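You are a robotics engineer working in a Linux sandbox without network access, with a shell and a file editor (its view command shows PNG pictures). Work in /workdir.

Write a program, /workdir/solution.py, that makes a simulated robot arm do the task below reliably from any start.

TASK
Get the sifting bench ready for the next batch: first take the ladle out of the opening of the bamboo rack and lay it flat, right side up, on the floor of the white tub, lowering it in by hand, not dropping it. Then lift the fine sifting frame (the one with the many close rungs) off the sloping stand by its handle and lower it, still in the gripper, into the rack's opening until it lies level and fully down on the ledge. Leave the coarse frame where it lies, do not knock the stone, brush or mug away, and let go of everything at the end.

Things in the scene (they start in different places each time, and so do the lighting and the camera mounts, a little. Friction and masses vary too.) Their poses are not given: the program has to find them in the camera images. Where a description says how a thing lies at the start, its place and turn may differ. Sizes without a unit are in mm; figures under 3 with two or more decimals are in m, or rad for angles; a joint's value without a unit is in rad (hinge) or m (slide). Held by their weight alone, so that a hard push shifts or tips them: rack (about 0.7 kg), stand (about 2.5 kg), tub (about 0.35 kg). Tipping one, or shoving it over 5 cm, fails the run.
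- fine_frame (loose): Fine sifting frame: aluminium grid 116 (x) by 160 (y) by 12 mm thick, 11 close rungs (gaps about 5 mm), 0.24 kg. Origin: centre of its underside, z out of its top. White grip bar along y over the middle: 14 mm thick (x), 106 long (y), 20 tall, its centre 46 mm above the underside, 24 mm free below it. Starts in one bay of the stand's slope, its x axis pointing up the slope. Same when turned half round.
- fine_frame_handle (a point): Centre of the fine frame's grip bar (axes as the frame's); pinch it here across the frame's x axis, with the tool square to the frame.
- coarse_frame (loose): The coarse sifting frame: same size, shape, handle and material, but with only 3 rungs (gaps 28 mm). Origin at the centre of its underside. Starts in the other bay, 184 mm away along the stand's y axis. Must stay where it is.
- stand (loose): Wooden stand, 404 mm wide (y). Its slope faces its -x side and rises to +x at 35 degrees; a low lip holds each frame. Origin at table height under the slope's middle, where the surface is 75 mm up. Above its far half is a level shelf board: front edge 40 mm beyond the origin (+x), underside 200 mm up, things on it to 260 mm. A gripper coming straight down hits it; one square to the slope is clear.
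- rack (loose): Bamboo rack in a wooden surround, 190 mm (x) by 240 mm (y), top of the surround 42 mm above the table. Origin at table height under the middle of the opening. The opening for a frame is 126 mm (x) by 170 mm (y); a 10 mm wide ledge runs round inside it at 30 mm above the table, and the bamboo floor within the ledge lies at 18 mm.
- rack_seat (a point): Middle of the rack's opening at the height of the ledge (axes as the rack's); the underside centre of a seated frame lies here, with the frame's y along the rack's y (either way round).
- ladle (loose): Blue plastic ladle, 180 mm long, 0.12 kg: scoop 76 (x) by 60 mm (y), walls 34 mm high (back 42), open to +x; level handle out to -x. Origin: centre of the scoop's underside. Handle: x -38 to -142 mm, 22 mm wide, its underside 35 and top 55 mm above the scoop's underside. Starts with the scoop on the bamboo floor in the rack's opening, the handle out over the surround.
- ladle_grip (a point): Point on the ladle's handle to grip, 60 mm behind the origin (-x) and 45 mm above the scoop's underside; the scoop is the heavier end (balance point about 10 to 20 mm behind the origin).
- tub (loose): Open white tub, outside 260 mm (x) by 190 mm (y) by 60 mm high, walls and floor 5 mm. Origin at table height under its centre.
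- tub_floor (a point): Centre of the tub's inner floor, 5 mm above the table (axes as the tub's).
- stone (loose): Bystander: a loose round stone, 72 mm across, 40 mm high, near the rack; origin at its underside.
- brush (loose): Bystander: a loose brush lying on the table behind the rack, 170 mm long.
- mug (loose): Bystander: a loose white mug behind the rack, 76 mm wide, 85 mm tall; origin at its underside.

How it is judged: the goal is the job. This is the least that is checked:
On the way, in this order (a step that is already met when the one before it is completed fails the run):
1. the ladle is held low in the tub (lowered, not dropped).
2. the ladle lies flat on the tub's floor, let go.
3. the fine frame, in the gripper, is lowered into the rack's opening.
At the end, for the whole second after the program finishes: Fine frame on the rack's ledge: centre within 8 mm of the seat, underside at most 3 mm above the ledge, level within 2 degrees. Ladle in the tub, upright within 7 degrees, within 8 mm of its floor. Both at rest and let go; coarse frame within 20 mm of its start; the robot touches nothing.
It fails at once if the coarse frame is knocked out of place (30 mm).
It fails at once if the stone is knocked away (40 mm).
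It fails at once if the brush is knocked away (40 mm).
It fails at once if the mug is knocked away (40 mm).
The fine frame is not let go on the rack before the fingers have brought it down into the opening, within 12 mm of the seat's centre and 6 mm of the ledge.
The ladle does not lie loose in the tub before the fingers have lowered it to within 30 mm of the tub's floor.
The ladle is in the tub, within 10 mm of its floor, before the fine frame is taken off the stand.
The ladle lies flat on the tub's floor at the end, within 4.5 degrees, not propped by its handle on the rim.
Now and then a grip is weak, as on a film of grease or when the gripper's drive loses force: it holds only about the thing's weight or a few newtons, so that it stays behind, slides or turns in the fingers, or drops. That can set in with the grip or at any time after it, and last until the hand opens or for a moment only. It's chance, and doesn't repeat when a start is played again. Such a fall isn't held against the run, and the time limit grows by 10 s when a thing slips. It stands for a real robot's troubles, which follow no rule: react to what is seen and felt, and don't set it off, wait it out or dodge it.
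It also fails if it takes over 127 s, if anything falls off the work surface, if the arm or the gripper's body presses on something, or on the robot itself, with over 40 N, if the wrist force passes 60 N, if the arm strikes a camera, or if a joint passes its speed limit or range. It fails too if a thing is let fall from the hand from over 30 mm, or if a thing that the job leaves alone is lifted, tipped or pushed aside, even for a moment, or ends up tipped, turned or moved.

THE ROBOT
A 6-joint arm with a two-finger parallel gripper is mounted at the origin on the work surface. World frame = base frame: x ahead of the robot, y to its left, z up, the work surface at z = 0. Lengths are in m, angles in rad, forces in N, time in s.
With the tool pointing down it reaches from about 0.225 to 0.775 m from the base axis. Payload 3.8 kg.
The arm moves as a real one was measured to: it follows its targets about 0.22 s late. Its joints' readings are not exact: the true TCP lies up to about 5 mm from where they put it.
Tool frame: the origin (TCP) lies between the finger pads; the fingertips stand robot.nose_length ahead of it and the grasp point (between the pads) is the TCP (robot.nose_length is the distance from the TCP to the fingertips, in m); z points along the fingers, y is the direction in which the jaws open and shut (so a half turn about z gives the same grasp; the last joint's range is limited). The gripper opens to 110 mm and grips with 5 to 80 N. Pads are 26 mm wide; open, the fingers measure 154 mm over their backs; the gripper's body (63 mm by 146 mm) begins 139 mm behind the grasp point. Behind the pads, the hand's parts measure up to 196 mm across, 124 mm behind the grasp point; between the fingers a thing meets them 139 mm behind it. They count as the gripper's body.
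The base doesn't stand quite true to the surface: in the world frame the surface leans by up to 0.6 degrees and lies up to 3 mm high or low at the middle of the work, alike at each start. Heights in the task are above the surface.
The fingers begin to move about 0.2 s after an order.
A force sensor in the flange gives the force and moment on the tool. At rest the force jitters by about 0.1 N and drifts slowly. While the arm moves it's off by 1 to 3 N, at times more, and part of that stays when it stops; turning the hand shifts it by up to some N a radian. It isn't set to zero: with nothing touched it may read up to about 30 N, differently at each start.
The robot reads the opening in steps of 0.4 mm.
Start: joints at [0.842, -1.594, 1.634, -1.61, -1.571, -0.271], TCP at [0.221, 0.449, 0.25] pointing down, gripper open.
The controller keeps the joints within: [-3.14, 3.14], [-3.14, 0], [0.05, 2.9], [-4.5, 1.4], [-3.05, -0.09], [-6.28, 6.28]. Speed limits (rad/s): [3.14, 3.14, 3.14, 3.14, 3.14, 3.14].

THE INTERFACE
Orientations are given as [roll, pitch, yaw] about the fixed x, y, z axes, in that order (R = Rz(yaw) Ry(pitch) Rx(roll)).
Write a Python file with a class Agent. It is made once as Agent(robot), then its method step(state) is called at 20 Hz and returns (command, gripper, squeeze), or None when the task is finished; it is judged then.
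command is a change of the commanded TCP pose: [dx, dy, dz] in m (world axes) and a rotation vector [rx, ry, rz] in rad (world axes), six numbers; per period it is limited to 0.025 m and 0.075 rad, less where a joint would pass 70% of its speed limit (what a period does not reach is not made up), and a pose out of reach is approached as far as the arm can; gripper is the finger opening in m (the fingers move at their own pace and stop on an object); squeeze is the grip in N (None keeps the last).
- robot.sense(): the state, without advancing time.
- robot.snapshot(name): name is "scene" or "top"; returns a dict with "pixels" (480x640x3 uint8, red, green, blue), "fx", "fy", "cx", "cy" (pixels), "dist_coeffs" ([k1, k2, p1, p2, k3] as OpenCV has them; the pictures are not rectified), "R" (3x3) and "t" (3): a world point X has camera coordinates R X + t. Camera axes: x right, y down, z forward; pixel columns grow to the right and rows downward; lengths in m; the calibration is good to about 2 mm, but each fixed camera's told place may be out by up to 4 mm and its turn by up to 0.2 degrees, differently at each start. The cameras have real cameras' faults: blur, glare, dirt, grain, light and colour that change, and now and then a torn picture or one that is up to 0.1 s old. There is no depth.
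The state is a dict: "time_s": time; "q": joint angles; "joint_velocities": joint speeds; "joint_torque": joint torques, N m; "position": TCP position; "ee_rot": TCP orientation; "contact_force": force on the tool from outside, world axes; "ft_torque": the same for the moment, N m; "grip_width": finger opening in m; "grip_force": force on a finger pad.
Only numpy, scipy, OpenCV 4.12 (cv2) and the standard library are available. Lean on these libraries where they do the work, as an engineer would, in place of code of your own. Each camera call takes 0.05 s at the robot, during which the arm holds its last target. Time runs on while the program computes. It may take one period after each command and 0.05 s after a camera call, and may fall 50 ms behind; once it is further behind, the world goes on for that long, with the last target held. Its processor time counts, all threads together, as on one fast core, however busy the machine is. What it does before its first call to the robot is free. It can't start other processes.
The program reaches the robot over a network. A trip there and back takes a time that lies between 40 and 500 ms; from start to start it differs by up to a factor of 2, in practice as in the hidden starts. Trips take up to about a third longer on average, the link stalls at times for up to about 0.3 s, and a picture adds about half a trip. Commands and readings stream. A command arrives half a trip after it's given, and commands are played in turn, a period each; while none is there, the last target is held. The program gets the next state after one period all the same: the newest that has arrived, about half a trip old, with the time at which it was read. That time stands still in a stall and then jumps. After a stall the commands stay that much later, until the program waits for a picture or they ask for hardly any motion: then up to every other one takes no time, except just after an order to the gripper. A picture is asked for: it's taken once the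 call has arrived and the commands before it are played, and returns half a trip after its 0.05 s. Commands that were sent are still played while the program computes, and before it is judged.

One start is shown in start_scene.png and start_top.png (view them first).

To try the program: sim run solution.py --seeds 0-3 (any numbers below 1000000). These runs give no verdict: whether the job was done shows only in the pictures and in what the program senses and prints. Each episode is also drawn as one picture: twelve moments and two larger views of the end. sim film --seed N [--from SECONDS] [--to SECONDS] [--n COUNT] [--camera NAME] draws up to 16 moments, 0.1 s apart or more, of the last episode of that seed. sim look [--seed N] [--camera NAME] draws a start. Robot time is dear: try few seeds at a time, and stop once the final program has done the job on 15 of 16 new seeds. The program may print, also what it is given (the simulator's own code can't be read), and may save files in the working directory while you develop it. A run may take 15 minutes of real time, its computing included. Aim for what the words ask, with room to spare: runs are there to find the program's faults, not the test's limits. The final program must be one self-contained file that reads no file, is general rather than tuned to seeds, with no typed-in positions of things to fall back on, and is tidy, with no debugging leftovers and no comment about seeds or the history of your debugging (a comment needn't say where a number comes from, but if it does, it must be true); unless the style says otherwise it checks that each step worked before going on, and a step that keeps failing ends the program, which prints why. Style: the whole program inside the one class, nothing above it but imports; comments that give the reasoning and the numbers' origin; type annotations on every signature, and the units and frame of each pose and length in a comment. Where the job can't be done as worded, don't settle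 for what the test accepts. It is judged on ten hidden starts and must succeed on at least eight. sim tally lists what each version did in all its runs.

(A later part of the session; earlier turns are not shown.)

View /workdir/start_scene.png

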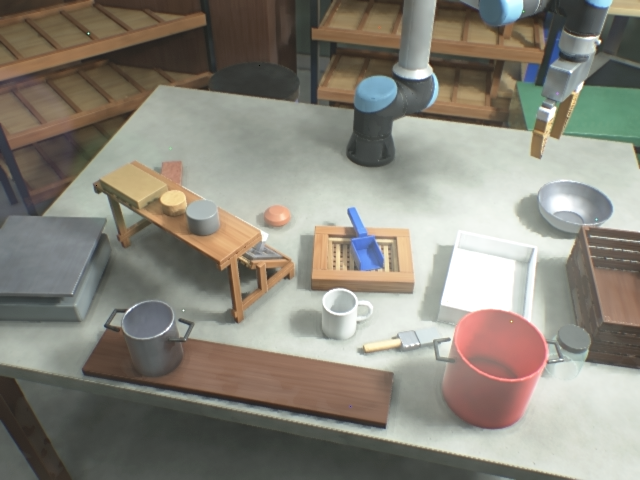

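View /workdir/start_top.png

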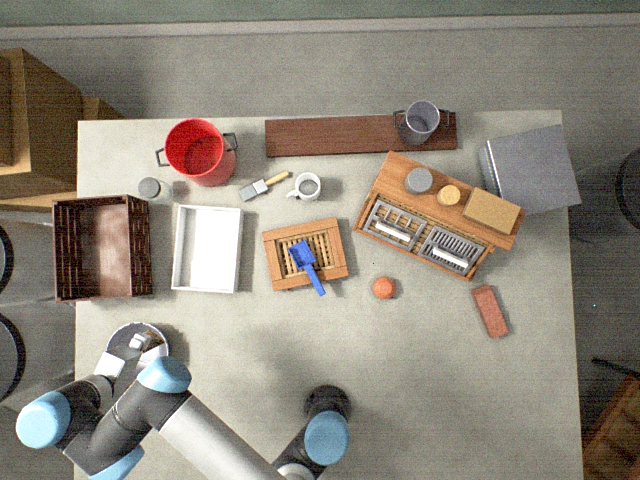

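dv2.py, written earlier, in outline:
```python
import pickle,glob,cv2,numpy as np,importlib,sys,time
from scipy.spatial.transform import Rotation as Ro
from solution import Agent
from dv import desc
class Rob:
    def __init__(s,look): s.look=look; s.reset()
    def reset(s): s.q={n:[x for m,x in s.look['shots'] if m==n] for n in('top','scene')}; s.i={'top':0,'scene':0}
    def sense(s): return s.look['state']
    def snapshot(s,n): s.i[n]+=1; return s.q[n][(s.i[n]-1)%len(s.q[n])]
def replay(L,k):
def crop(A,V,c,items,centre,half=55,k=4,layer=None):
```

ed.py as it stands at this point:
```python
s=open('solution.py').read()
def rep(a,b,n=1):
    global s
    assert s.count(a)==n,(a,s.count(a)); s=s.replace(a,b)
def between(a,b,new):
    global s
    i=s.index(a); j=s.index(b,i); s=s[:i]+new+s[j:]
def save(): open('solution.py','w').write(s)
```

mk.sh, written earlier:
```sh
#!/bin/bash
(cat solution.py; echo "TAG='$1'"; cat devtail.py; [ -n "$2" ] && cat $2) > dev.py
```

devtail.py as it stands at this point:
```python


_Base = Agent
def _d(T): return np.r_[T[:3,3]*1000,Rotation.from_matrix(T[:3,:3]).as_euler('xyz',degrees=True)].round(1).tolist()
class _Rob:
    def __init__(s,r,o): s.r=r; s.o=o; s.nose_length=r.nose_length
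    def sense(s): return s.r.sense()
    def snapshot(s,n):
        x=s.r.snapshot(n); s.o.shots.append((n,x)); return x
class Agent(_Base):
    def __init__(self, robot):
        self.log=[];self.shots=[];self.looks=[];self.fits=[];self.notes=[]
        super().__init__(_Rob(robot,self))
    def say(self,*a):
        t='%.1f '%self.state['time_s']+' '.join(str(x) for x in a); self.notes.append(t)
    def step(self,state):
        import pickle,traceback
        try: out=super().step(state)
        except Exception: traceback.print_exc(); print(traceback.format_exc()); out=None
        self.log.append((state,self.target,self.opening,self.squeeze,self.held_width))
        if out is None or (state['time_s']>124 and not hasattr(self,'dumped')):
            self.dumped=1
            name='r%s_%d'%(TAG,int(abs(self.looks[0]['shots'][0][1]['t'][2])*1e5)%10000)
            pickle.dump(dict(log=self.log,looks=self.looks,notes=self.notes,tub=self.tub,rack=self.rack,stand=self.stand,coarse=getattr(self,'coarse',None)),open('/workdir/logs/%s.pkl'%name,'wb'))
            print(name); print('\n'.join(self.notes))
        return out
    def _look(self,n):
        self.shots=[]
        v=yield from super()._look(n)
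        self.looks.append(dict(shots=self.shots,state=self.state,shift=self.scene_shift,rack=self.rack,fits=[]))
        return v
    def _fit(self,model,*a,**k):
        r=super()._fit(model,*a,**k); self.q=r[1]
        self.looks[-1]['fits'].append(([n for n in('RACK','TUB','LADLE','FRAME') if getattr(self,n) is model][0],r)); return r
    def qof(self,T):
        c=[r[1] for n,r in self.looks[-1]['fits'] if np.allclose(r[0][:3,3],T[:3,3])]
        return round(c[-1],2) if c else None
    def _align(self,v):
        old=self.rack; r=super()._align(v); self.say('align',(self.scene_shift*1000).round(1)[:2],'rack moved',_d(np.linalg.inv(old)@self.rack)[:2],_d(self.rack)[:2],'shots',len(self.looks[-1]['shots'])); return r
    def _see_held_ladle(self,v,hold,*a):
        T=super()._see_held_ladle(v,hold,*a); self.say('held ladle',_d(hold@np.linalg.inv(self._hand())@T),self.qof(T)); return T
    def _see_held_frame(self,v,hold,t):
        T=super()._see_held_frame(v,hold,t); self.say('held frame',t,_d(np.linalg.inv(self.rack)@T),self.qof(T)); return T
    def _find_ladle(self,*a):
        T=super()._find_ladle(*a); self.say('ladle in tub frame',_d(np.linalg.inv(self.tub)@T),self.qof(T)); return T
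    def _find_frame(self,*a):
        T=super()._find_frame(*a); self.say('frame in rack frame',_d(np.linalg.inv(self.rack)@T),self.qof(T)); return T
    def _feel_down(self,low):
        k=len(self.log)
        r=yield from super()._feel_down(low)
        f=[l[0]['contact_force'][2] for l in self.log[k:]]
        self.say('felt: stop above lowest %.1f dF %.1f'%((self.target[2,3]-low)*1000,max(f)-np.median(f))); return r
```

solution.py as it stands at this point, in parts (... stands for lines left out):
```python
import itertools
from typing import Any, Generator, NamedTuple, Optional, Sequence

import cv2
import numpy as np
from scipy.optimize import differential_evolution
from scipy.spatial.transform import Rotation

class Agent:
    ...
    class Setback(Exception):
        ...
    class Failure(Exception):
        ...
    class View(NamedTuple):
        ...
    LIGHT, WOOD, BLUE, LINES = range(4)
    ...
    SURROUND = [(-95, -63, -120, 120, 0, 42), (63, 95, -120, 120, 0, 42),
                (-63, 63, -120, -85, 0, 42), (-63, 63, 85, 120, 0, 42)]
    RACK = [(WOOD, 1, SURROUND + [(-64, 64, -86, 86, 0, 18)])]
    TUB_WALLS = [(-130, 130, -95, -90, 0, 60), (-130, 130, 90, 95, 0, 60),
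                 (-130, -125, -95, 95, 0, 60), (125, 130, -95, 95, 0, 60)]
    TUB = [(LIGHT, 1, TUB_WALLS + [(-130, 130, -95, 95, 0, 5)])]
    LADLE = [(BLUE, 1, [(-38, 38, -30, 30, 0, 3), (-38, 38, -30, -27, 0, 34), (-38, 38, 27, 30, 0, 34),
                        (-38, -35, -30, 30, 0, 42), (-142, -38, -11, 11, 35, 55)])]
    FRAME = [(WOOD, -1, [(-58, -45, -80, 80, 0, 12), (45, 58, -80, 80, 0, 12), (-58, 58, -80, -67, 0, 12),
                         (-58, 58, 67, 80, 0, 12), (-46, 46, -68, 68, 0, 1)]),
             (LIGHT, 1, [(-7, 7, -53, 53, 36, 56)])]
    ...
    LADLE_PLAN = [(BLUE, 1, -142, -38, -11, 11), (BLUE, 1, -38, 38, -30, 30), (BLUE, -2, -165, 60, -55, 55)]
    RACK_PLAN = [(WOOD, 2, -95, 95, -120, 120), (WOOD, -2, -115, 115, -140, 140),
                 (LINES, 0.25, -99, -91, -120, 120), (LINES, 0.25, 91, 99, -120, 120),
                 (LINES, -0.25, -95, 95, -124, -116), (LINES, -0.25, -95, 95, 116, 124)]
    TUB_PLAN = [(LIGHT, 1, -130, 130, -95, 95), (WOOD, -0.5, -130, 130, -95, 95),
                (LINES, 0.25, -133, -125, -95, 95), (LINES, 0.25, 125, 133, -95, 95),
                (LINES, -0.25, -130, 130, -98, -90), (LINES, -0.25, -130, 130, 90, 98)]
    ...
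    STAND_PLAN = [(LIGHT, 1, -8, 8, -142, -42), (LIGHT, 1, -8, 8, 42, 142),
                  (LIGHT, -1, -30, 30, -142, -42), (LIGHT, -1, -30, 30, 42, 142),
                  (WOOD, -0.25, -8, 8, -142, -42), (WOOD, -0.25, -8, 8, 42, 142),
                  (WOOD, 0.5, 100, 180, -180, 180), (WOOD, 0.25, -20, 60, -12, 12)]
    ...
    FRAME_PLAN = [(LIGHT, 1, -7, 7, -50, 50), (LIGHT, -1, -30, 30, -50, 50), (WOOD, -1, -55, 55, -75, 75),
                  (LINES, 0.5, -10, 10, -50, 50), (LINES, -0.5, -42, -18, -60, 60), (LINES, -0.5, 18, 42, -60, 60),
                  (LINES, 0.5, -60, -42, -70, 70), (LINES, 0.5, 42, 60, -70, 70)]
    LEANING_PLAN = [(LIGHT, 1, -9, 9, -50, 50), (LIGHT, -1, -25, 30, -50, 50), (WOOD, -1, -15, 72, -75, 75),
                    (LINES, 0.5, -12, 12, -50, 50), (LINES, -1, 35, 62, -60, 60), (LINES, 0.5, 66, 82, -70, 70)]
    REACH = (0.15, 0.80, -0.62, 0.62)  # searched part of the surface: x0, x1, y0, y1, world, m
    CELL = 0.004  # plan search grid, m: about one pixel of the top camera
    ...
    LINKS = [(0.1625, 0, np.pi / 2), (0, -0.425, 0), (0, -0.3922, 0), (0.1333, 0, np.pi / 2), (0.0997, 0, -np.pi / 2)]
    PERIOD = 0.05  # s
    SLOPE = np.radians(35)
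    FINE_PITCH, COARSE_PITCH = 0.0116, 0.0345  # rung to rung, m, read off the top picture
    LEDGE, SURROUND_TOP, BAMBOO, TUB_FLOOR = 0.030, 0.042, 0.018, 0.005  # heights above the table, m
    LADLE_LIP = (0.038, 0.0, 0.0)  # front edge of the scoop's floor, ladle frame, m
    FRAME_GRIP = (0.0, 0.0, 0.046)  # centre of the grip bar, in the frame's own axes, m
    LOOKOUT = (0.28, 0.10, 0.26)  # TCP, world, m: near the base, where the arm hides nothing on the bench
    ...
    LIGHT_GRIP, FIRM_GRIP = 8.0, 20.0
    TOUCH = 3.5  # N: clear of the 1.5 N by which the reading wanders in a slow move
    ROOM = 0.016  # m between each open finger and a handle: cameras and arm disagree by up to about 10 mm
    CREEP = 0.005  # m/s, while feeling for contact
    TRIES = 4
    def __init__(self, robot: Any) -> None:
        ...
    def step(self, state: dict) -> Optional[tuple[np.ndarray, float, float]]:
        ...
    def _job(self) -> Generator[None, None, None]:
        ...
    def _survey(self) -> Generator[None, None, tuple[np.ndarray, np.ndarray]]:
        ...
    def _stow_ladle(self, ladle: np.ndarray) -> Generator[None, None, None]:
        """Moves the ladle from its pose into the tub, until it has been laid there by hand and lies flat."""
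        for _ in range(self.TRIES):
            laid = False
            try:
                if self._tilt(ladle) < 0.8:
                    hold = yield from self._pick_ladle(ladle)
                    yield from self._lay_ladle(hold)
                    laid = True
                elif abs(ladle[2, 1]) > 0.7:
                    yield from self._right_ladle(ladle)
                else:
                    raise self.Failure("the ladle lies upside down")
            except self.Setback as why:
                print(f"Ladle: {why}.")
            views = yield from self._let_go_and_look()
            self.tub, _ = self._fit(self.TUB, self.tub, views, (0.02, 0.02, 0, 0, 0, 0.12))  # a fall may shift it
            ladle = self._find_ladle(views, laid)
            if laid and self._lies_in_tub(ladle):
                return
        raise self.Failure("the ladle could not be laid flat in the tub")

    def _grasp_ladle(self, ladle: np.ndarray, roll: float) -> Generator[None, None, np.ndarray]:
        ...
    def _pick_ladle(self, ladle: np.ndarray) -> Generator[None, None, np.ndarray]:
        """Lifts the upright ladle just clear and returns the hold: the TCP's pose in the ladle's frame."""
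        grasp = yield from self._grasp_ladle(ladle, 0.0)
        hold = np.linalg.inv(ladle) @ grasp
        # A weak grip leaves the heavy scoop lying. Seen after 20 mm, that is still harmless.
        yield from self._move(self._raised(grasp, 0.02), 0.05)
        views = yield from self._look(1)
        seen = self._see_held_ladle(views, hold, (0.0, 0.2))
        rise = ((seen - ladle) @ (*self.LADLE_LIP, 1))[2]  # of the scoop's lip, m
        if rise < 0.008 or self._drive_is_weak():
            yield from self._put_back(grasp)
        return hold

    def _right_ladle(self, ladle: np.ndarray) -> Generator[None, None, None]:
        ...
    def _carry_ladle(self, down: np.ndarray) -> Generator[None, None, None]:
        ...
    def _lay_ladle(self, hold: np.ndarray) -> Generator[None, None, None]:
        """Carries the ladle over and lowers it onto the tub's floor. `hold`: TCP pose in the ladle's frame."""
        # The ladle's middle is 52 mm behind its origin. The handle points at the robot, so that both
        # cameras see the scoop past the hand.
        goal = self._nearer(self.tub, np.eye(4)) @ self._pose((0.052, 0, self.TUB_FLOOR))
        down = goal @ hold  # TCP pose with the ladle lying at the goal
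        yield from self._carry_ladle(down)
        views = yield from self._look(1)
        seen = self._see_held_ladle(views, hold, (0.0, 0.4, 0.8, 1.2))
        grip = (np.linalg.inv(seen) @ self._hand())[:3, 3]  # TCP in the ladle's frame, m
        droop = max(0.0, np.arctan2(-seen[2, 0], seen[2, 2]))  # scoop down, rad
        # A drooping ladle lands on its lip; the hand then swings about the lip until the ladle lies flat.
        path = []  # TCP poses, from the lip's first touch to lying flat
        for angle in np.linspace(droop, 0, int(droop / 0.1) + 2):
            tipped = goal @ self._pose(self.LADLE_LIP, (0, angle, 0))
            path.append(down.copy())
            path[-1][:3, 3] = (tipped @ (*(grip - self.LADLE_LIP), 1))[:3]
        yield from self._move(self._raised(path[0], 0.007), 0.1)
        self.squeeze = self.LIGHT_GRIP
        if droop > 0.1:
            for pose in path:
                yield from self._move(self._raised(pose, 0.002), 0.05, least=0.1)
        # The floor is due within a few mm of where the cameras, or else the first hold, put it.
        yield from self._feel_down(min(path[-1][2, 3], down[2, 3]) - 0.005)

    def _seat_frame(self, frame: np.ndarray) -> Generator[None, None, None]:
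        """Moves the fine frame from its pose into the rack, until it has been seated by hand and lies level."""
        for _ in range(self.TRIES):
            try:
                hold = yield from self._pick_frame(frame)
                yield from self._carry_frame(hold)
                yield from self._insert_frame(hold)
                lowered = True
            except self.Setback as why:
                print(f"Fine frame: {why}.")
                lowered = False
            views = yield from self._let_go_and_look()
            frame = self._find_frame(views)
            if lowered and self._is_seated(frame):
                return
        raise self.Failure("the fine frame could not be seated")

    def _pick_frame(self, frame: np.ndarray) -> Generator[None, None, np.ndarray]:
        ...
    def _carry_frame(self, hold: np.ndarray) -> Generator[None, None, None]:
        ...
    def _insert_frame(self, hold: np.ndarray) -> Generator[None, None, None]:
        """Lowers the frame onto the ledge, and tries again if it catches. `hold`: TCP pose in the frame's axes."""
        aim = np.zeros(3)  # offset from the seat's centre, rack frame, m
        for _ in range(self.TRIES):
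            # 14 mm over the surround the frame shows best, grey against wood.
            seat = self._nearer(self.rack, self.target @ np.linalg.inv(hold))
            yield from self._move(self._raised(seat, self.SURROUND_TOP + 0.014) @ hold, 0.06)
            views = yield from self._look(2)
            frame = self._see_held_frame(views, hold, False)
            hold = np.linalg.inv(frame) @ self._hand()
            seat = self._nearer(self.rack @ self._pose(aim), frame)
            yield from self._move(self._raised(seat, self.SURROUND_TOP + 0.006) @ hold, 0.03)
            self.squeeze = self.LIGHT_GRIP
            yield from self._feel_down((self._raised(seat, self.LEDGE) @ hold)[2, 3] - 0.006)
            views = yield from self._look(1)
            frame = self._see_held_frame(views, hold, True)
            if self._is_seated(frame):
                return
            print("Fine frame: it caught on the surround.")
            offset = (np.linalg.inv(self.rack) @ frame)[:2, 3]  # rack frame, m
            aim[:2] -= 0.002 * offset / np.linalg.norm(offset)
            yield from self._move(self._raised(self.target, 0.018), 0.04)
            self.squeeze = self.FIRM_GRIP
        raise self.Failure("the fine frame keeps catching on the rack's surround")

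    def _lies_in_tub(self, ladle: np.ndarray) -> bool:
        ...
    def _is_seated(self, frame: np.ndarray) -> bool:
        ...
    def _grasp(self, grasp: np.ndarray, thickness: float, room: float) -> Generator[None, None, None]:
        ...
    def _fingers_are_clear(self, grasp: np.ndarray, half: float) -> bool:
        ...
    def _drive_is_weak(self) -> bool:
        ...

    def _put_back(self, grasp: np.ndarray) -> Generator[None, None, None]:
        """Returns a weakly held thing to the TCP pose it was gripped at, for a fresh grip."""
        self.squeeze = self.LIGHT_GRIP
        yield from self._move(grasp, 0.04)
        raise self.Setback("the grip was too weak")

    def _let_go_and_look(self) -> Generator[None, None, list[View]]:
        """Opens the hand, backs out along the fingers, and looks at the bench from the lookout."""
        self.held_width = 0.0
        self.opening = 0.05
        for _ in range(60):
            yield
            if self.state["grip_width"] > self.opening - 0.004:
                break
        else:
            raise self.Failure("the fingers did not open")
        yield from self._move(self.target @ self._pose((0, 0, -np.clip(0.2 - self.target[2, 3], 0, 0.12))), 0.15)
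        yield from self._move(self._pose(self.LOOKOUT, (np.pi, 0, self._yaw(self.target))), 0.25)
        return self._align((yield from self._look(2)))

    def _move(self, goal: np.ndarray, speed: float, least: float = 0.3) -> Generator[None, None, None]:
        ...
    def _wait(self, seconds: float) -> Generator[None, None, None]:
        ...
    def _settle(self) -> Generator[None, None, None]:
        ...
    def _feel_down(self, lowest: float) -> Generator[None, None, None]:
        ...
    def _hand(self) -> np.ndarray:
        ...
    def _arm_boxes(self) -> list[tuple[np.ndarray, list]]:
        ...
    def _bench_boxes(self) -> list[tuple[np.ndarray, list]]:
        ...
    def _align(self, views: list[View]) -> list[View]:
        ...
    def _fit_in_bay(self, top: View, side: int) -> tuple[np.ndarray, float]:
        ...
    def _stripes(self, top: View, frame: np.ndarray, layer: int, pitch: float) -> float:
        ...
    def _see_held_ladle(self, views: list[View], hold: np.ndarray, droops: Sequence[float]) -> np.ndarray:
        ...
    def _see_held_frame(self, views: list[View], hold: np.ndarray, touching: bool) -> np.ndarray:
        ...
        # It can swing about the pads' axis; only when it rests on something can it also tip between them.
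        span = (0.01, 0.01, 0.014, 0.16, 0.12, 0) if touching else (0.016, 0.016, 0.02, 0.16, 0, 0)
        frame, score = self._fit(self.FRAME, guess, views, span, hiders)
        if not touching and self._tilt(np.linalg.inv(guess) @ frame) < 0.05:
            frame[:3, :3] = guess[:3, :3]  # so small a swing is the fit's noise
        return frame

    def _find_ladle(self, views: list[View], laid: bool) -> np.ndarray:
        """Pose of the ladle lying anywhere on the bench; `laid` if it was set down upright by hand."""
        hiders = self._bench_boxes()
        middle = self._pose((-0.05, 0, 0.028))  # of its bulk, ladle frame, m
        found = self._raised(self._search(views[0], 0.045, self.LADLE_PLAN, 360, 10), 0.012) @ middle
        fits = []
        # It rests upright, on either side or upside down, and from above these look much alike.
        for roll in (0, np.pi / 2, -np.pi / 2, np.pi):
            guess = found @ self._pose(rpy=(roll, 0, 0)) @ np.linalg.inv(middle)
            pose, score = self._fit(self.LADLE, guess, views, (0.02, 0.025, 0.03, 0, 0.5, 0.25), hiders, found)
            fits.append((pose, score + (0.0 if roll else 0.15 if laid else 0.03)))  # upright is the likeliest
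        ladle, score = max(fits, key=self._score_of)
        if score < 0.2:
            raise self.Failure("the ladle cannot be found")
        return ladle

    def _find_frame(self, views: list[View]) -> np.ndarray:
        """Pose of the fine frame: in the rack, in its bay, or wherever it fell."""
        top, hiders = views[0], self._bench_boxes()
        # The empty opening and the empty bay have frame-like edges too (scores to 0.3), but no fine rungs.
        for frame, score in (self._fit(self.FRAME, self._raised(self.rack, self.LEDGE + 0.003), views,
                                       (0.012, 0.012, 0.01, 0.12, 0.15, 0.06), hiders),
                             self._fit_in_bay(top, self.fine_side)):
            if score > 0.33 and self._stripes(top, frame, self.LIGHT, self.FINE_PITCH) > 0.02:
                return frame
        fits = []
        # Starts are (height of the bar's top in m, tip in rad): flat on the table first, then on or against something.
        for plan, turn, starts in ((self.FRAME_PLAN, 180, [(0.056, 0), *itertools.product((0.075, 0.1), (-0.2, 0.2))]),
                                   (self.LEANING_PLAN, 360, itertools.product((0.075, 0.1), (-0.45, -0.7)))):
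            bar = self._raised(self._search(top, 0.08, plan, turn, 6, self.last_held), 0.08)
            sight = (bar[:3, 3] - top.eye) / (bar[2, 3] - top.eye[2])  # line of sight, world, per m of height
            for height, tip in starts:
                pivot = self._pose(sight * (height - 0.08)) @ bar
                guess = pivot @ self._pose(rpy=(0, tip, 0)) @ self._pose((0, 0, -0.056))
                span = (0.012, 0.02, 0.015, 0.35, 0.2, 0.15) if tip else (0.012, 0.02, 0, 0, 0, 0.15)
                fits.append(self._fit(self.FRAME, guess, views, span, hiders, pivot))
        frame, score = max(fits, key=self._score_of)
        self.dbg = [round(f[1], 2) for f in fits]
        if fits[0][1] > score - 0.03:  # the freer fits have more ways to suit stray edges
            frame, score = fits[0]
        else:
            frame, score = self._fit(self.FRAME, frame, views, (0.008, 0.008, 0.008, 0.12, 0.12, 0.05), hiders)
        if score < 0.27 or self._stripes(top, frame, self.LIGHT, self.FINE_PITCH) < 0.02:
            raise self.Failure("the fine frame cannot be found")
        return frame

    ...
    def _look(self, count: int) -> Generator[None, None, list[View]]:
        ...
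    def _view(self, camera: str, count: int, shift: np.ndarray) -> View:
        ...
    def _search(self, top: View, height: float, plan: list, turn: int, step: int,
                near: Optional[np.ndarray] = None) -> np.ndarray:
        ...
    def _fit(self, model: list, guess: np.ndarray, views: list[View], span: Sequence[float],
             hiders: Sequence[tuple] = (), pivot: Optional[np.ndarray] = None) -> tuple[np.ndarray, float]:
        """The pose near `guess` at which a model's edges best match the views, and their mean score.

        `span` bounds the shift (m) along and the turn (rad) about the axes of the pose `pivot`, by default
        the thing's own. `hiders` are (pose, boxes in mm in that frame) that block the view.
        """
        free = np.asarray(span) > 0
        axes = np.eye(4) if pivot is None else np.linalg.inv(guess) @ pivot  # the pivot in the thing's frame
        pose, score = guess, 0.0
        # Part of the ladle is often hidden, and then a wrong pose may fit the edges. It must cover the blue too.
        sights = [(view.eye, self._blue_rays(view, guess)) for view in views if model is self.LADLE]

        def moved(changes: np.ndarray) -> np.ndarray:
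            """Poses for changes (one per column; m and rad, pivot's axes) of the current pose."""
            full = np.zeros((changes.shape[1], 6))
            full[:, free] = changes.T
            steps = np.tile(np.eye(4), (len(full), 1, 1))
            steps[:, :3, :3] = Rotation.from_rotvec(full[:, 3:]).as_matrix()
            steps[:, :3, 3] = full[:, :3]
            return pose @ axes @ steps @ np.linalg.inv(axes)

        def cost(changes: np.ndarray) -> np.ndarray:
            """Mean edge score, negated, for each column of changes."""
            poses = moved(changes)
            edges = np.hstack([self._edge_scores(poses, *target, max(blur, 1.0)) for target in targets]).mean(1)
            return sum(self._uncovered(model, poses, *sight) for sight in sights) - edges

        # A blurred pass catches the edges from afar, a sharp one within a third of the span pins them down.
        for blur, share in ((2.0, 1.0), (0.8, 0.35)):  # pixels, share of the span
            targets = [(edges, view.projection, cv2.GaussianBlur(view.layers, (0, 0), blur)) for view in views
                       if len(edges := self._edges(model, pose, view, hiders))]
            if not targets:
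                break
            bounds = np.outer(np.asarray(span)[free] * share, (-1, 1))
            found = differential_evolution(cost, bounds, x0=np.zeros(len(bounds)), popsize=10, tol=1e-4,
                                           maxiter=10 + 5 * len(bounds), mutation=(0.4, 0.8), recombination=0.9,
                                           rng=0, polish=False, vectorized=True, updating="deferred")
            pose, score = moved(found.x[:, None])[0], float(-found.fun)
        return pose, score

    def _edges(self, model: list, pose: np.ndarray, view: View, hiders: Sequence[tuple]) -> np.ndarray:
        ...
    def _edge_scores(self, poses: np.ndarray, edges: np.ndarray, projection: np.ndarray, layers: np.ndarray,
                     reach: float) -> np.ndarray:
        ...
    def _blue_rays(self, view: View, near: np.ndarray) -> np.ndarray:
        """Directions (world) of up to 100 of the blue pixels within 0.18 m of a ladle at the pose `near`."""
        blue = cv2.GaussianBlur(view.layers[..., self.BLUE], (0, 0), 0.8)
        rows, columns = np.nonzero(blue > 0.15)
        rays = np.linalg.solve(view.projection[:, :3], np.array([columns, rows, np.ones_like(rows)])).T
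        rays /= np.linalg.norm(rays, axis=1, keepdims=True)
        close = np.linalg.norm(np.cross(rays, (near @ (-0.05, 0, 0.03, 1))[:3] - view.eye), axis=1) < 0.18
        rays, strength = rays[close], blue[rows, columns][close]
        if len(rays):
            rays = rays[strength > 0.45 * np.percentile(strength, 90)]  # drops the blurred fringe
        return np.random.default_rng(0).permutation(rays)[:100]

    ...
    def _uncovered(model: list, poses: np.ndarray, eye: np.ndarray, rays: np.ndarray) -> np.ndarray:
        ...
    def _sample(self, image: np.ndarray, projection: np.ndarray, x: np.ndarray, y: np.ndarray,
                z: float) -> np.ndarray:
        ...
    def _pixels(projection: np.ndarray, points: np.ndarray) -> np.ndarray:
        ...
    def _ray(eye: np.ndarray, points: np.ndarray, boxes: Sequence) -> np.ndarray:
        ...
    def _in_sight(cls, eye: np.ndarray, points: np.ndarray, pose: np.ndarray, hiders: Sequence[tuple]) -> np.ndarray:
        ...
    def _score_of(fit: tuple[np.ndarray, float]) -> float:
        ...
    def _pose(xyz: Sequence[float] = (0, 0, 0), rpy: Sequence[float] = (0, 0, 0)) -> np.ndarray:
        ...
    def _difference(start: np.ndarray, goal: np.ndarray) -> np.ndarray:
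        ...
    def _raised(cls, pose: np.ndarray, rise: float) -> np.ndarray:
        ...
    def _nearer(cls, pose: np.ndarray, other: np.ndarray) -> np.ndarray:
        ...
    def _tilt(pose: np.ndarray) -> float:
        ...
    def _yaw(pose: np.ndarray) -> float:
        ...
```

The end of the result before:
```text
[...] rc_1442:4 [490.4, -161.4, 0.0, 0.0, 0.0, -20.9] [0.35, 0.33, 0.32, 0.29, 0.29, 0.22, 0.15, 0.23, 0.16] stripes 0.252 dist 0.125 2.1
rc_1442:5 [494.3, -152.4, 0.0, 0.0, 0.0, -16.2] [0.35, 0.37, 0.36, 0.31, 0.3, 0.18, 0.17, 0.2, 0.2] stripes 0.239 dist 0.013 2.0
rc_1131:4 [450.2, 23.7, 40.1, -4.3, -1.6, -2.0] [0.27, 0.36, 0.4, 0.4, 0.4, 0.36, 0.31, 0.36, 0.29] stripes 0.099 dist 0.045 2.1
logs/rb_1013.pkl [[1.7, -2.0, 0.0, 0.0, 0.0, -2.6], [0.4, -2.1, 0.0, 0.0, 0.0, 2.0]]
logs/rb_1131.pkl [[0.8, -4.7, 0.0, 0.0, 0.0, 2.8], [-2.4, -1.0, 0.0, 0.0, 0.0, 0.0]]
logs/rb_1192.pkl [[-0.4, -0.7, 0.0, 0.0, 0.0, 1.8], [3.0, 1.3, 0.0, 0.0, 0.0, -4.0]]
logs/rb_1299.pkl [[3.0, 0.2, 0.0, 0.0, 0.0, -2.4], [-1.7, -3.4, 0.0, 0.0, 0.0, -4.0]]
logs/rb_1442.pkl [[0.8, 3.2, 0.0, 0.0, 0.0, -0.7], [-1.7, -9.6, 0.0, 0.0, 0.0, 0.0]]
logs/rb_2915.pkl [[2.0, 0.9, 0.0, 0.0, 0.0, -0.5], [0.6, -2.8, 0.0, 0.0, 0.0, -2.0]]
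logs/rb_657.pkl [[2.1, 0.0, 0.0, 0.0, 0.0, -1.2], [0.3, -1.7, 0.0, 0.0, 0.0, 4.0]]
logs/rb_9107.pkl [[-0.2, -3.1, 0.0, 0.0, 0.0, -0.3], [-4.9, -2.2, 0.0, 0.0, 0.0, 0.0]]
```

```bash
cd /workdir; cat > t15.py <<'E'
from dv2 import *
ims=[]
for a in ('rb_2915:2','rc_2915:2','rb_1192:2','rb_1131:3'):
    n,k=a.split(':');k=int(k);L=load(n);A,V=replay(L,k)
    T=max([r for m,r in L['looks'][k]['fits'] if m=='LADLE'],key=lambda r:r[1])[0]
    for c in (0,1):
        im=crop(A,V,c,[],T[:3,3],half=90,k=2.5,layer=2).copy()
        r=A._blue_rays(V[c],T);u,w=A._pixels(V[c].projection,V[c].eye+r);u0,w0=A._pixels(V[c].projection,T[None,:3,3])[:,0].astype(int)-90
        for x,y in zip(u,w): cv2.circle(im,(int((x-u0+.5)*2.5),int((y-w0+.5)*2.5)),2,(0,0,255),-1)
        ims.append(im)
cv2.imwrite('a.png',np.vstack([np.hstack(ims[:4]),np.hstack(ims[4:])]))
E
python3 t15.py
```

View /workdir/a.png

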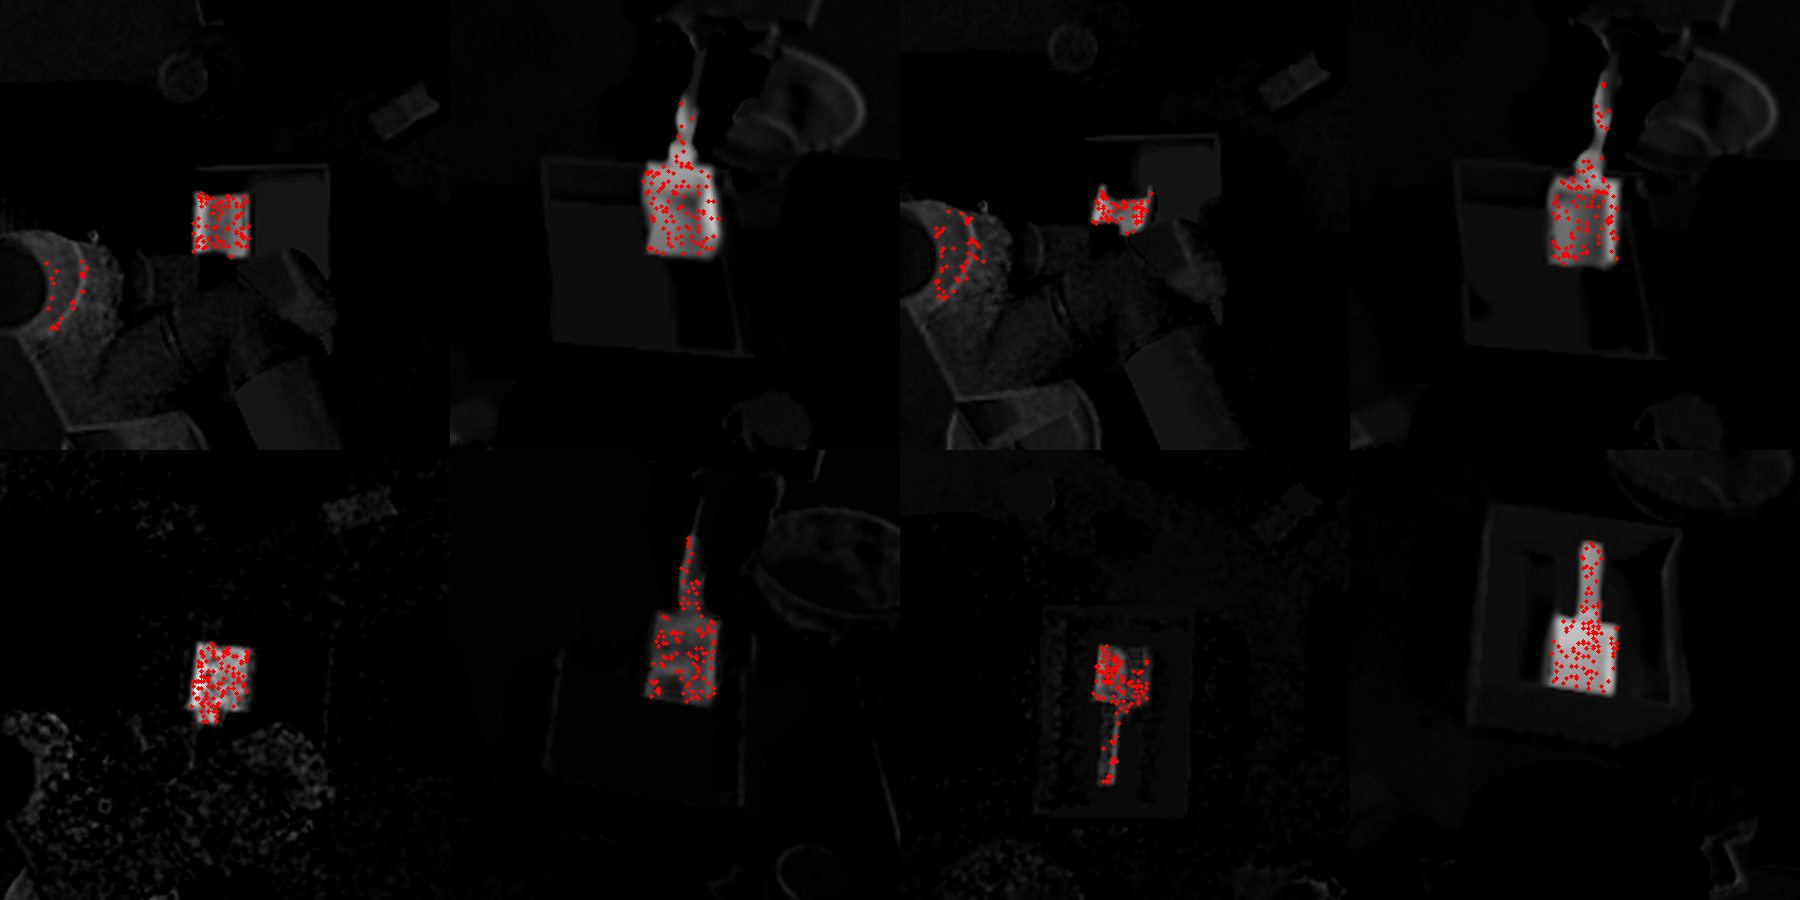

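```bash
cd /workdir; python3 - <<'E'
from ed import *
rep("self._blue_rays(view, guess))","self._blue_rays(view, guess @ axes))")
rep('within 0.18 m of a ladle at the pose `near`."""','seen within 0.14 m of the pose `near`."""')
rep("(near @ (-0.05, 0, 0.03, 1))[:3] - view.eye), axis=1) < 0.18","near[:3, 3] - view.eye), axis=1) < 0.14")
rep('''            views = yield from self._let_go_and_look()
            self.tub, _ = self._fit(self.TUB, self.tub, views, (0.02, 0.02, 0, 0, 0, 0.12))  # a fall may shift it
            ladle = self._find_ladle(views, laid)
''','''            yield from self._let_go()
            ladle = yield from self._locate("ladle", functools.partial(self._find_ladle, laid=laid))
''')
rep('''            views = yield from self._let_go_and_look()
            frame = self._find_frame(views)
''','''            yield from self._let_go()
            frame = yield from self._locate("fine frame", self._find_frame)
''')
rep("import itertools\nfrom typing import Any, Generator","import functools\nimport itertools\nfrom typing import Any, Callable, Generator")
rep('''    def _let_go_and_look(self) -> Generator[None, None, list[View]]:
        """Opens the hand, backs out along the fingers, and looks at the bench from the lookout."""''','''    def _let_go(self) -> Generator[None, None, None]:
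        """Opens the hand, backs out along the fingers, and goes to the lookout."""''')
rep('''        return self._align((yield from self._look(2)))
''','')
rep('''    def _align(self''','''    def _locate(self, name: str,
                find: Callable[[list[View]], Optional[np.ndarray]]) -> Generator[None, None, np.ndarray]:
        """Looks at the bench, again if need be, until `find` gives the named thing's pose."""
        for _ in range(self.TRIES):
            views = self._align((yield from self._look(2)))
            self.tub, _ = self._fit(self.TUB, self.tub, views, (0.02, 0.02, 0, 0, 0, 0.12))  # a fall may shift it
            pose = find(views)
            if pose is not None:
                return pose
        raise self.Failure(f"the {name} cannot be found")

    def _align(self''')
rep('''laid: bool) -> np.ndarray:
        """Pose of the ladle lying anywhere on the bench; `laid` if it was set down upright by hand."""''','''laid: bool) -> Optional[np.ndarray]:
        """Pose of the ladle lying anywhere on the bench, if seen; `laid` if it was set down upright by hand."""''')
rep('''        if score < 0.2:
            raise self.Failure("the ladle cannot be found")
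        return ladle
''','''        return ladle if score > 0.15 else None
''')
rep('''views: list[View]) -> np.ndarray:
        """Pose of the fine frame: in''','''views: list[View]) -> Optional[np.ndarray]:
        """Pose of the fine frame, if seen: in''')
rep('''        if score < 0.27 or self._stripes(top, frame, self.LIGHT, self.FINE_PITCH) < 0.02:
            raise self.Failure("the fine frame cannot be found")
        return frame
''','''        return frame if score > 0.27 and self._stripes(top, frame, self.LIGHT, self.FINE_PITCH) > 0.02 else None
''')
rep("        self.dbg = [round(f[1], 2) for f in fits]\n","")
rep('''        views = yield from self._look(1)
        seen = self._see_held_ladle(views, hold, (0.0, 0.4, 0.8, 1.2))
        grip = (np.linalg.inv(seen) @ self._hand())[:3, 3]  # TCP in the ladle's frame, m
        droop = max(0.0, np.arctan2(-seen[2, 0], seen[2, 2]))  # scoop down, rad
''','''        for count in (1, 2):  # a droop changes the way down, so it is confirmed from more pictures
            views = yield from self._look(count)
            seen = self._see_held_ladle(views, hold, (0.0, 0.4, 0.8, 1.2))
            droop = max(0.0, np.arctan2(-seen[2, 0], seen[2, 2]))  # scoop down, rad
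            if droop < 0.15:
                break
        grip = (np.linalg.inv(seen) @ self._hand())[:3, 3]  # TCP in the ladle's frame, m
''')
rep('''            hold = np.linalg.inv(frame) @ self._hand()
''','''            hold = np.linalg.inv(frame) @ self._hand()
            # The rack is measured in the same pictures, by what shows of it well outside the frame.
            hiders = self._arm_boxes() + [(frame, [(-70, 70, -92, 92, -20, 20)])]
            self.rack, _ = self._fit(self.RACK, self.rack, views, (0.005, 0.005, 0, 0, 0, 0), hiders)
''')
save()
E
python3 - <<'E'
s=open('/workdir/devtail.py').read()
s=s.replace('''    def _find_ladle(self,*a):
        T=super()._find_ladle(*a); self.say('ladle in tub frame',_d(np.linalg.inv(self.tub)@T),self.qof(T)); return T''','''    def _find_ladle(self,*a,**k):
        T=super()._find_ladle(*a,**k)
        if T is None: self.say('no ladle'); return T
        self.say('ladle in tub frame',_d(np.linalg.inv(self.tub)@T),self.qof(T),'tub',_d(self.tub)[:2]); return T''')
s=s.replace('''T=super()._find_frame(*a); self.say(''','''T=super()._find_frame(*a)
        if T is None: self.say('no frame'); return T
        self.say(''')
s=s.replace("self.say('held frame',t,_d(np.linalg.inv(self.rack)@T),self.qof(T))","self.say('held frame',t,_d(np.linalg.inv(self.rack)@T),self.qof(T),'rack',_d(self.rack)[:2])")
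open('/workdir/devtail.py','w').write(s)
E
cat > sc2.py <<'E'
SC={1299:(.022,lambda p,a:p[1]>.36,.026,12),
2915:(.022,lambda p,a:p[2]>.17,.0219,14),
1013:(.022,lambda p,a:p[1]>.22,.026,12),
657:(.022,lambda p,a:p[2]>.185 and p[1]>.10,.026,12),
1192:(.014,lambda p,a:p[1]>-.1,.0139,8),
9107:(.014,lambda p,a:(np.linalg.inv(a.stand)@(*p,1))[0]<-.075,.018,12),
1442:(.014,lambda p,a:p[1]>-.08,.018,12),
1131:(.022,lambda p,a:p[2]>.12,.026,12)}
E
cat sc2.py inj.py > x.py; ./mk.sh d x.py; time sim run dev.py --seeds 2-9 | grep -v align
```

```text
seed 2: ran (72.08 s, 3.58 s of it while the program computed)
  peaks (forces smoothed over 0.04 s; joint_speed as a share of its limit): {'wrist_N': 18.19, 'joint_speed': 0.61}
  printed:
    Ladle: it slipped out of the fingers.
    Done: the ladle lies in the tub and the fine frame on the ledge.
    rd_1299
    11.9 held ladle [2.1, 5.7, 0.7, 0.0, -4.3, 0.0] 0.53
    13.5 INJECT [0.477 0.364 0.19 ]
    21.2 ladle in tub frame [-12.3, -43.1, 7.1, -0.0, -0.3, -51.2] 0.46 tub [496.5, 389.1]
    29.0 held ladle [1.5, 5.9, 1.3, -0.0, -0.7, 0.0] 0.41
    32.7 held ladle [4.2, 3.9, -2.1, 0.0, -0.8, -0.0] 0.47
    37.6 felt: stop above lowest 3.3 dF 8.2
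    43.4 ladle in tub frame [58.7, 0.8, 5.3, -0.2, -1.9, -1.5] 0.48 tub [496.7, 389.4]
    57.2 held frame False [5.5, -1.1, 54.2, -0.0, 0.0, -0.0] 0.49 rack [471.3, 100.3]
    63.3 felt: stop above lowest 0.2 dF 18.7
    65.0 held frame True [0.7, -0.1, 28.8, -1.5, 1.0, -0.0] 0.53 rack [470.2, 100.7]
    70.3 frame in rack frame [0.3, 0.1, 29.7, -0.3, 0.2, 0.1] 0.55
seed 3: ran (65.51 s, 4.22 s of it while the program computed)
  peaks (forces smoothed over 0.04 s; joint_speed as a share of its limit): {'wrist_N': 7.13, 'joint_speed': 0.57}
  printed:
    Ladle: it slipped out of the fingers.
    Ladle: the fingers did not close on the handle.
    Ladle: it slipped out of the fingers.
    Stopped: the ladle could not be laid flat in the tub.
    rd_2915
    11.9 held ladle [1.2, -0.1, -1.5, -0.0, -4.8, -0.0] 0.57
    12.5 INJECT [0.425 0.03  0.171]
    19.3 ladle in tub frame [-106.8, -216.0, 29.9, -90.2, -0.9, -51.3] 0.43 tub [455.2, 413.4]
    32.4 ladle in tub frame [-92.3, -209.5, 31.1, -90.1, -0.6, -44.1] 0.45 tub [456.9, 414.7]
    43.6 ladle in tub frame [-83.7, -216.1, 31.5, -90.1, -0.7, -42.9] 0.45 tub [458.4, 417.8]
    57.3 felt: stop above lowest -0.0 dF 4.2
    63.4 ladle in tub frame [62.9, 29.8, 9.7, -0.1, -2.9, -8.0] 0.45 tub [458.8, 419.6]
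seed 4: ran (24.67 s, 2.28 s of it while the program computed)
  peaks (forces smoothed over 0.04 s; joint_speed as a share of its limit): {'wrist_N': 2.23, 'joint_speed': 0.29}
  printed:
    Ladle: it slipped out of the fingers.
    Stopped: there is no room for the fingers beside the ladle's handle.
    rd_1013
    12.3 held ladle [-0.7, 1.8, -3.2, -0.0, 2.0, -0.0] 0.52
    13.6 INJECT [0.459 0.23  0.19 ]
    22.4 ladle in tub frame [-4.2, -152.5, 31.1, -89.6, 1.5, 12.1] 0.34 tub [547.3, 405.2]
seed 5: ran (113.39 s, 4.93 s of it while the program computed)
  peaks (forces smoothed over 0.04 s; joint_speed as a share of its limit): {'wrist_N': 19.25, 'joint_speed': 0.49}
  printed:
    Ladle: it slipped out of the fingers.
    Ladle: it slipped out of the fingers.
    Done: the ladle lies in the tub and the fine frame on the ledge.
    rd_657
    12.5 held ladle [1.7, 0.7, 4.7, 0.0, 1.8, -0.0] 0.52
    13.7 INJECT [0.452 0.109 0.19 ]
    20.9 ladle in tub frame [28.7, -250.3, 50.4, 89.3, 4.3, -17.4] 0.25 tub [493.7, 362.9]
    36.6 felt: stop above lowest 1.0 dF 5.6
    42.6 ladle in tub frame [-56.0, 21.7, 9.0, -0.0, 1.4, -158.3] 0.37 tub [493.9, 363.0]
    57.3 ladle in tub frame [-56.8, 24.5, 10.6, -0.0, 0.5, -157.5] 0.36 tub [494.5, 363.7]
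    65.7 held ladle [1.4, -4.1, -0.6, -0.0, 0.2, -0.0] 0.36
    71.9 held ladle [7.1, 6.0, -1.5, -0.0, -2.7, -0.0] 0.48
    76.6 felt: stop above lowest 6.0 dF 6.4
    83.4 ladle in tub frame [59.6, -3.7, 5.6, -0.1, -2.3, -1.5] 0.41 tub [494.5, 365.6]
    97.9 held frame False [-0.7, 0.7, 52.1, 0.0, 0.0, -0.0] 0.44 rack [504.1, 48.2]
    103.8 felt: stop above lowest 1.3 dF 17.5
    105.7 held frame True [1.4, -0.9, 29.4, -0.6, 0.1, -0.0] 0.49 rack [503.7, 48.2]
    111.6 frame in rack frame [1.7, 0.6, 30.4, 0.1, 0.7, -0.1] 0.49
seed 6: ran (77.25 s, 5.7 s of it while the program computed)
  peaks (forces smoothed over 0.04 s; joint_speed as a share of its limit): {'wrist_N': 18.21, 'joint_speed': 0.59}
  printed:
    Ladle: it slipped out of the fingers.
    Fine frame: it slipped out of the fingers.
    Done: the ladle lies in the tub and the fine frame on the ledge.
    rd_1192
    15.8 ladle in tub frame [74.4, -294.0, 19.4, -0.0, -1.2, -23.1] 0.51 tub [426.7, 394.0]
    22.6 held ladle [-0.5, 1.0, -1.2, -0.0, 1.2, 0.0] 0.51
    26.2 held ladle [-5.6, 3.1, -4.6, -0.0, 1.7, -0.0] 0.41
    31.4 felt: stop above lowest 3.5 dF 11.4
    37.0 ladle in tub frame [59.6, -0.1, 5.2, -0.1, -1.0, 0.1] 0.49 tub [426.5, 393.8]
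    46.0 INJECT [ 0.46  -0.095  0.126]
    51.6 frame in rack frame [-22.6, -113.7, 48.2, -0.5, -4.4, -7.4] 0.4
    64.2 held frame False [-0.8, -0.3, 50.9, 0.0, 0.0, 0.0] 0.45 rack [474.2, 97.3]
    69.2 felt: stop above lowest 5.0 dF 10.0
    70.7 held frame True [1.5, 0.2, 30.5, 1.4, -0.0, -0.0] 0.46 rack [474.4, 96.7]
    75.5 frame in rack frame [1.1, -0.1, 30.8, 0.3, -0.3, -0.3] 0.54
seed 7: ran (65.63 s, 5.03 s of it while the program computed)
  peaks (forces smoothed over 0.04 s; joint_speed as a share of its limit): {'wrist_N': 17.12, 'joint_speed': 0.53}
  printed:
    Fine frame: it slipped out of the fingers.
    Done: the ladle lies in the tub and the fine frame on the ledge.
    rd_9107
    10.7 held ladle [0.1, 0.2, -1.9, 0.0, 0.5, -0.0] 0.53
    14.5 held ladle [0.6, 5.2, -1.5, 0.0, 0.3, 0.0] 0.46
    19.0 felt: stop above lowest 3.0 dF 7.8
    24.8 ladle in tub frame [56.5, -0.3, 4.8, -0.1, -1.0, 0.1] 0.43 tub [550.8, 403.7]
    32.3 INJECT [ 0.491 -0.167  0.138]
    38.2 frame in rack frame [71.2, -245.8, 36.9, -0.2, -38.1, -17.3] 0.42
    52.0 held frame False [0.4, 0.9, 54.3, 0.0, 0.0, -0.0] 0.41 rack [442.6, 87.3]
    57.6 felt: stop above lowest 1.8 dF 18.2
    59.1 held frame True [1.0, -0.2, 30.0, -0.7, 0.7, -0.0] 0.49 rack [442.1, 87.2]
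    63.9 frame in rack frame [0.6, 0.3, 31.7, -0.4, -0.4, 0.8] 0.56
seed 8: ran (70.46 s, 4.9 s of it while the program computed)
  peaks (forces smoothed over 0.04 s; joint_speed as a share of its limit): {'wrist_N': 16.79, 'joint_speed': 0.57}
  printed:
    Fine frame: it slipped out of the fingers.
    Done: the ladle lies in the tub and the fine frame on the ledge.
    rd_1442
    11.4 held ladle [0.2, 2.7, -0.7, -0.0, -0.2, 0.0] 0.53
    15.3 held ladle [-0.5, 3.4, -3.5, -0.0, -3.4, 0.0] 0.48
    20.8 felt: stop above lowest 3.4 dF 7.8
    26.6 ladle in tub frame [61.0, 0.3, 3.9, -0.3, -1.7, -0.8] 0.46 tub [416.6, 407.4]
    35.4 INJECT [ 0.481 -0.069  0.126]
    41.8 frame in rack frame [2.0, -104.7, 41.9, 0.7, -0.3, -14.2] 0.44
    55.9 held frame False [2.6, -0.8, 53.7, 0.0, 0.0, 0.0] 0.37 rack [469.7, 60.5]
    61.7 felt: stop above lowest 1.0 dF 15.2
    63.3 held frame True [0.5, -0.1, 29.8, -0.3, 0.8, -0.0] 0.47 rack [468.6, 60.5]
    68.7 frame in rack frame [-0.4, 0.6, 29.5, 0.6, 0.1, -0.4] 0.5
seed 9: ran (66.88 s, 3.58 s of it while the program computed)
  peaks (forces smoothed over 0.04 s; joint_speed as a share of its limit): {'wrist_N': 20.26, 'joint_speed': 0.64}
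  printed:
    Ladle: it slipped out of the fingers.
    Done: the ladle lies in the tub and the fine frame on the ledge.
    rd_1131
    11.6 held ladle [1.1, 4.4, 0.3, 0.0, -2.0, -0.0] 0.51
    12.0 INJECT [0.429 0.082 0.129]
    18.4 ladle in tub frame [54.5, -373.0, 27.5, 0.2, -2.4, -41.6] 0.46 tub [434.2, 424.8]
    25.1 held ladle [-0.7, 4.2, -3.0, 0.0, 1.3, 0.0] 0.45
    28.7 held ladle [-0.3, 1.9, -2.2, 0.0, 2.5, -0.0] 0.4
    32.9 felt: stop above lowest 7.2 dF 4.3
    38.7 ladle in tub frame [57.3, 2.3, 5.2, 0.1, -0.7, -1.7] 0.39 tub [434.0, 424.5]
    52.9 held frame False [7.1, -1.9, 56.9, 0.0, 0.0, 0.0] 0.44 rack [478.0, 60.4]
    58.4 felt: stop above lowest 3.2 dF 14.8
    59.8 held frame True [0.5, 0.0, 30.2, 0.2, 0.1, 0.0] 0.51 rack [477.0, 60.3]
    65.2 frame in rack frame [-0.3, 0.3, 30.2, 0.9, -0.3, -0.5] 0.45
seed 2 drawn, picture: /workdir/pics/film_35_2.png
seed 3 drawn, picture: /workdir/pics/film_35_3.png
seed 4 drawn, picture: /workdir/pics/film_35_4.png
seed 5 drawn, picture: /workdir/pics/film_35_5.png
seed 6 drawn, picture: /workdir/pics/film_35_6.png
seed 7 drawn, picture: /workdir/pics/film_35_7.png
seed 8 drawn, picture: /workdir/pics/film_35_8.png
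seed 9 drawn, picture: /workdir/pics/film_35_9.png
8 run

real	2m39.892s
user	0m0.032s
sys	0m0.004s
```

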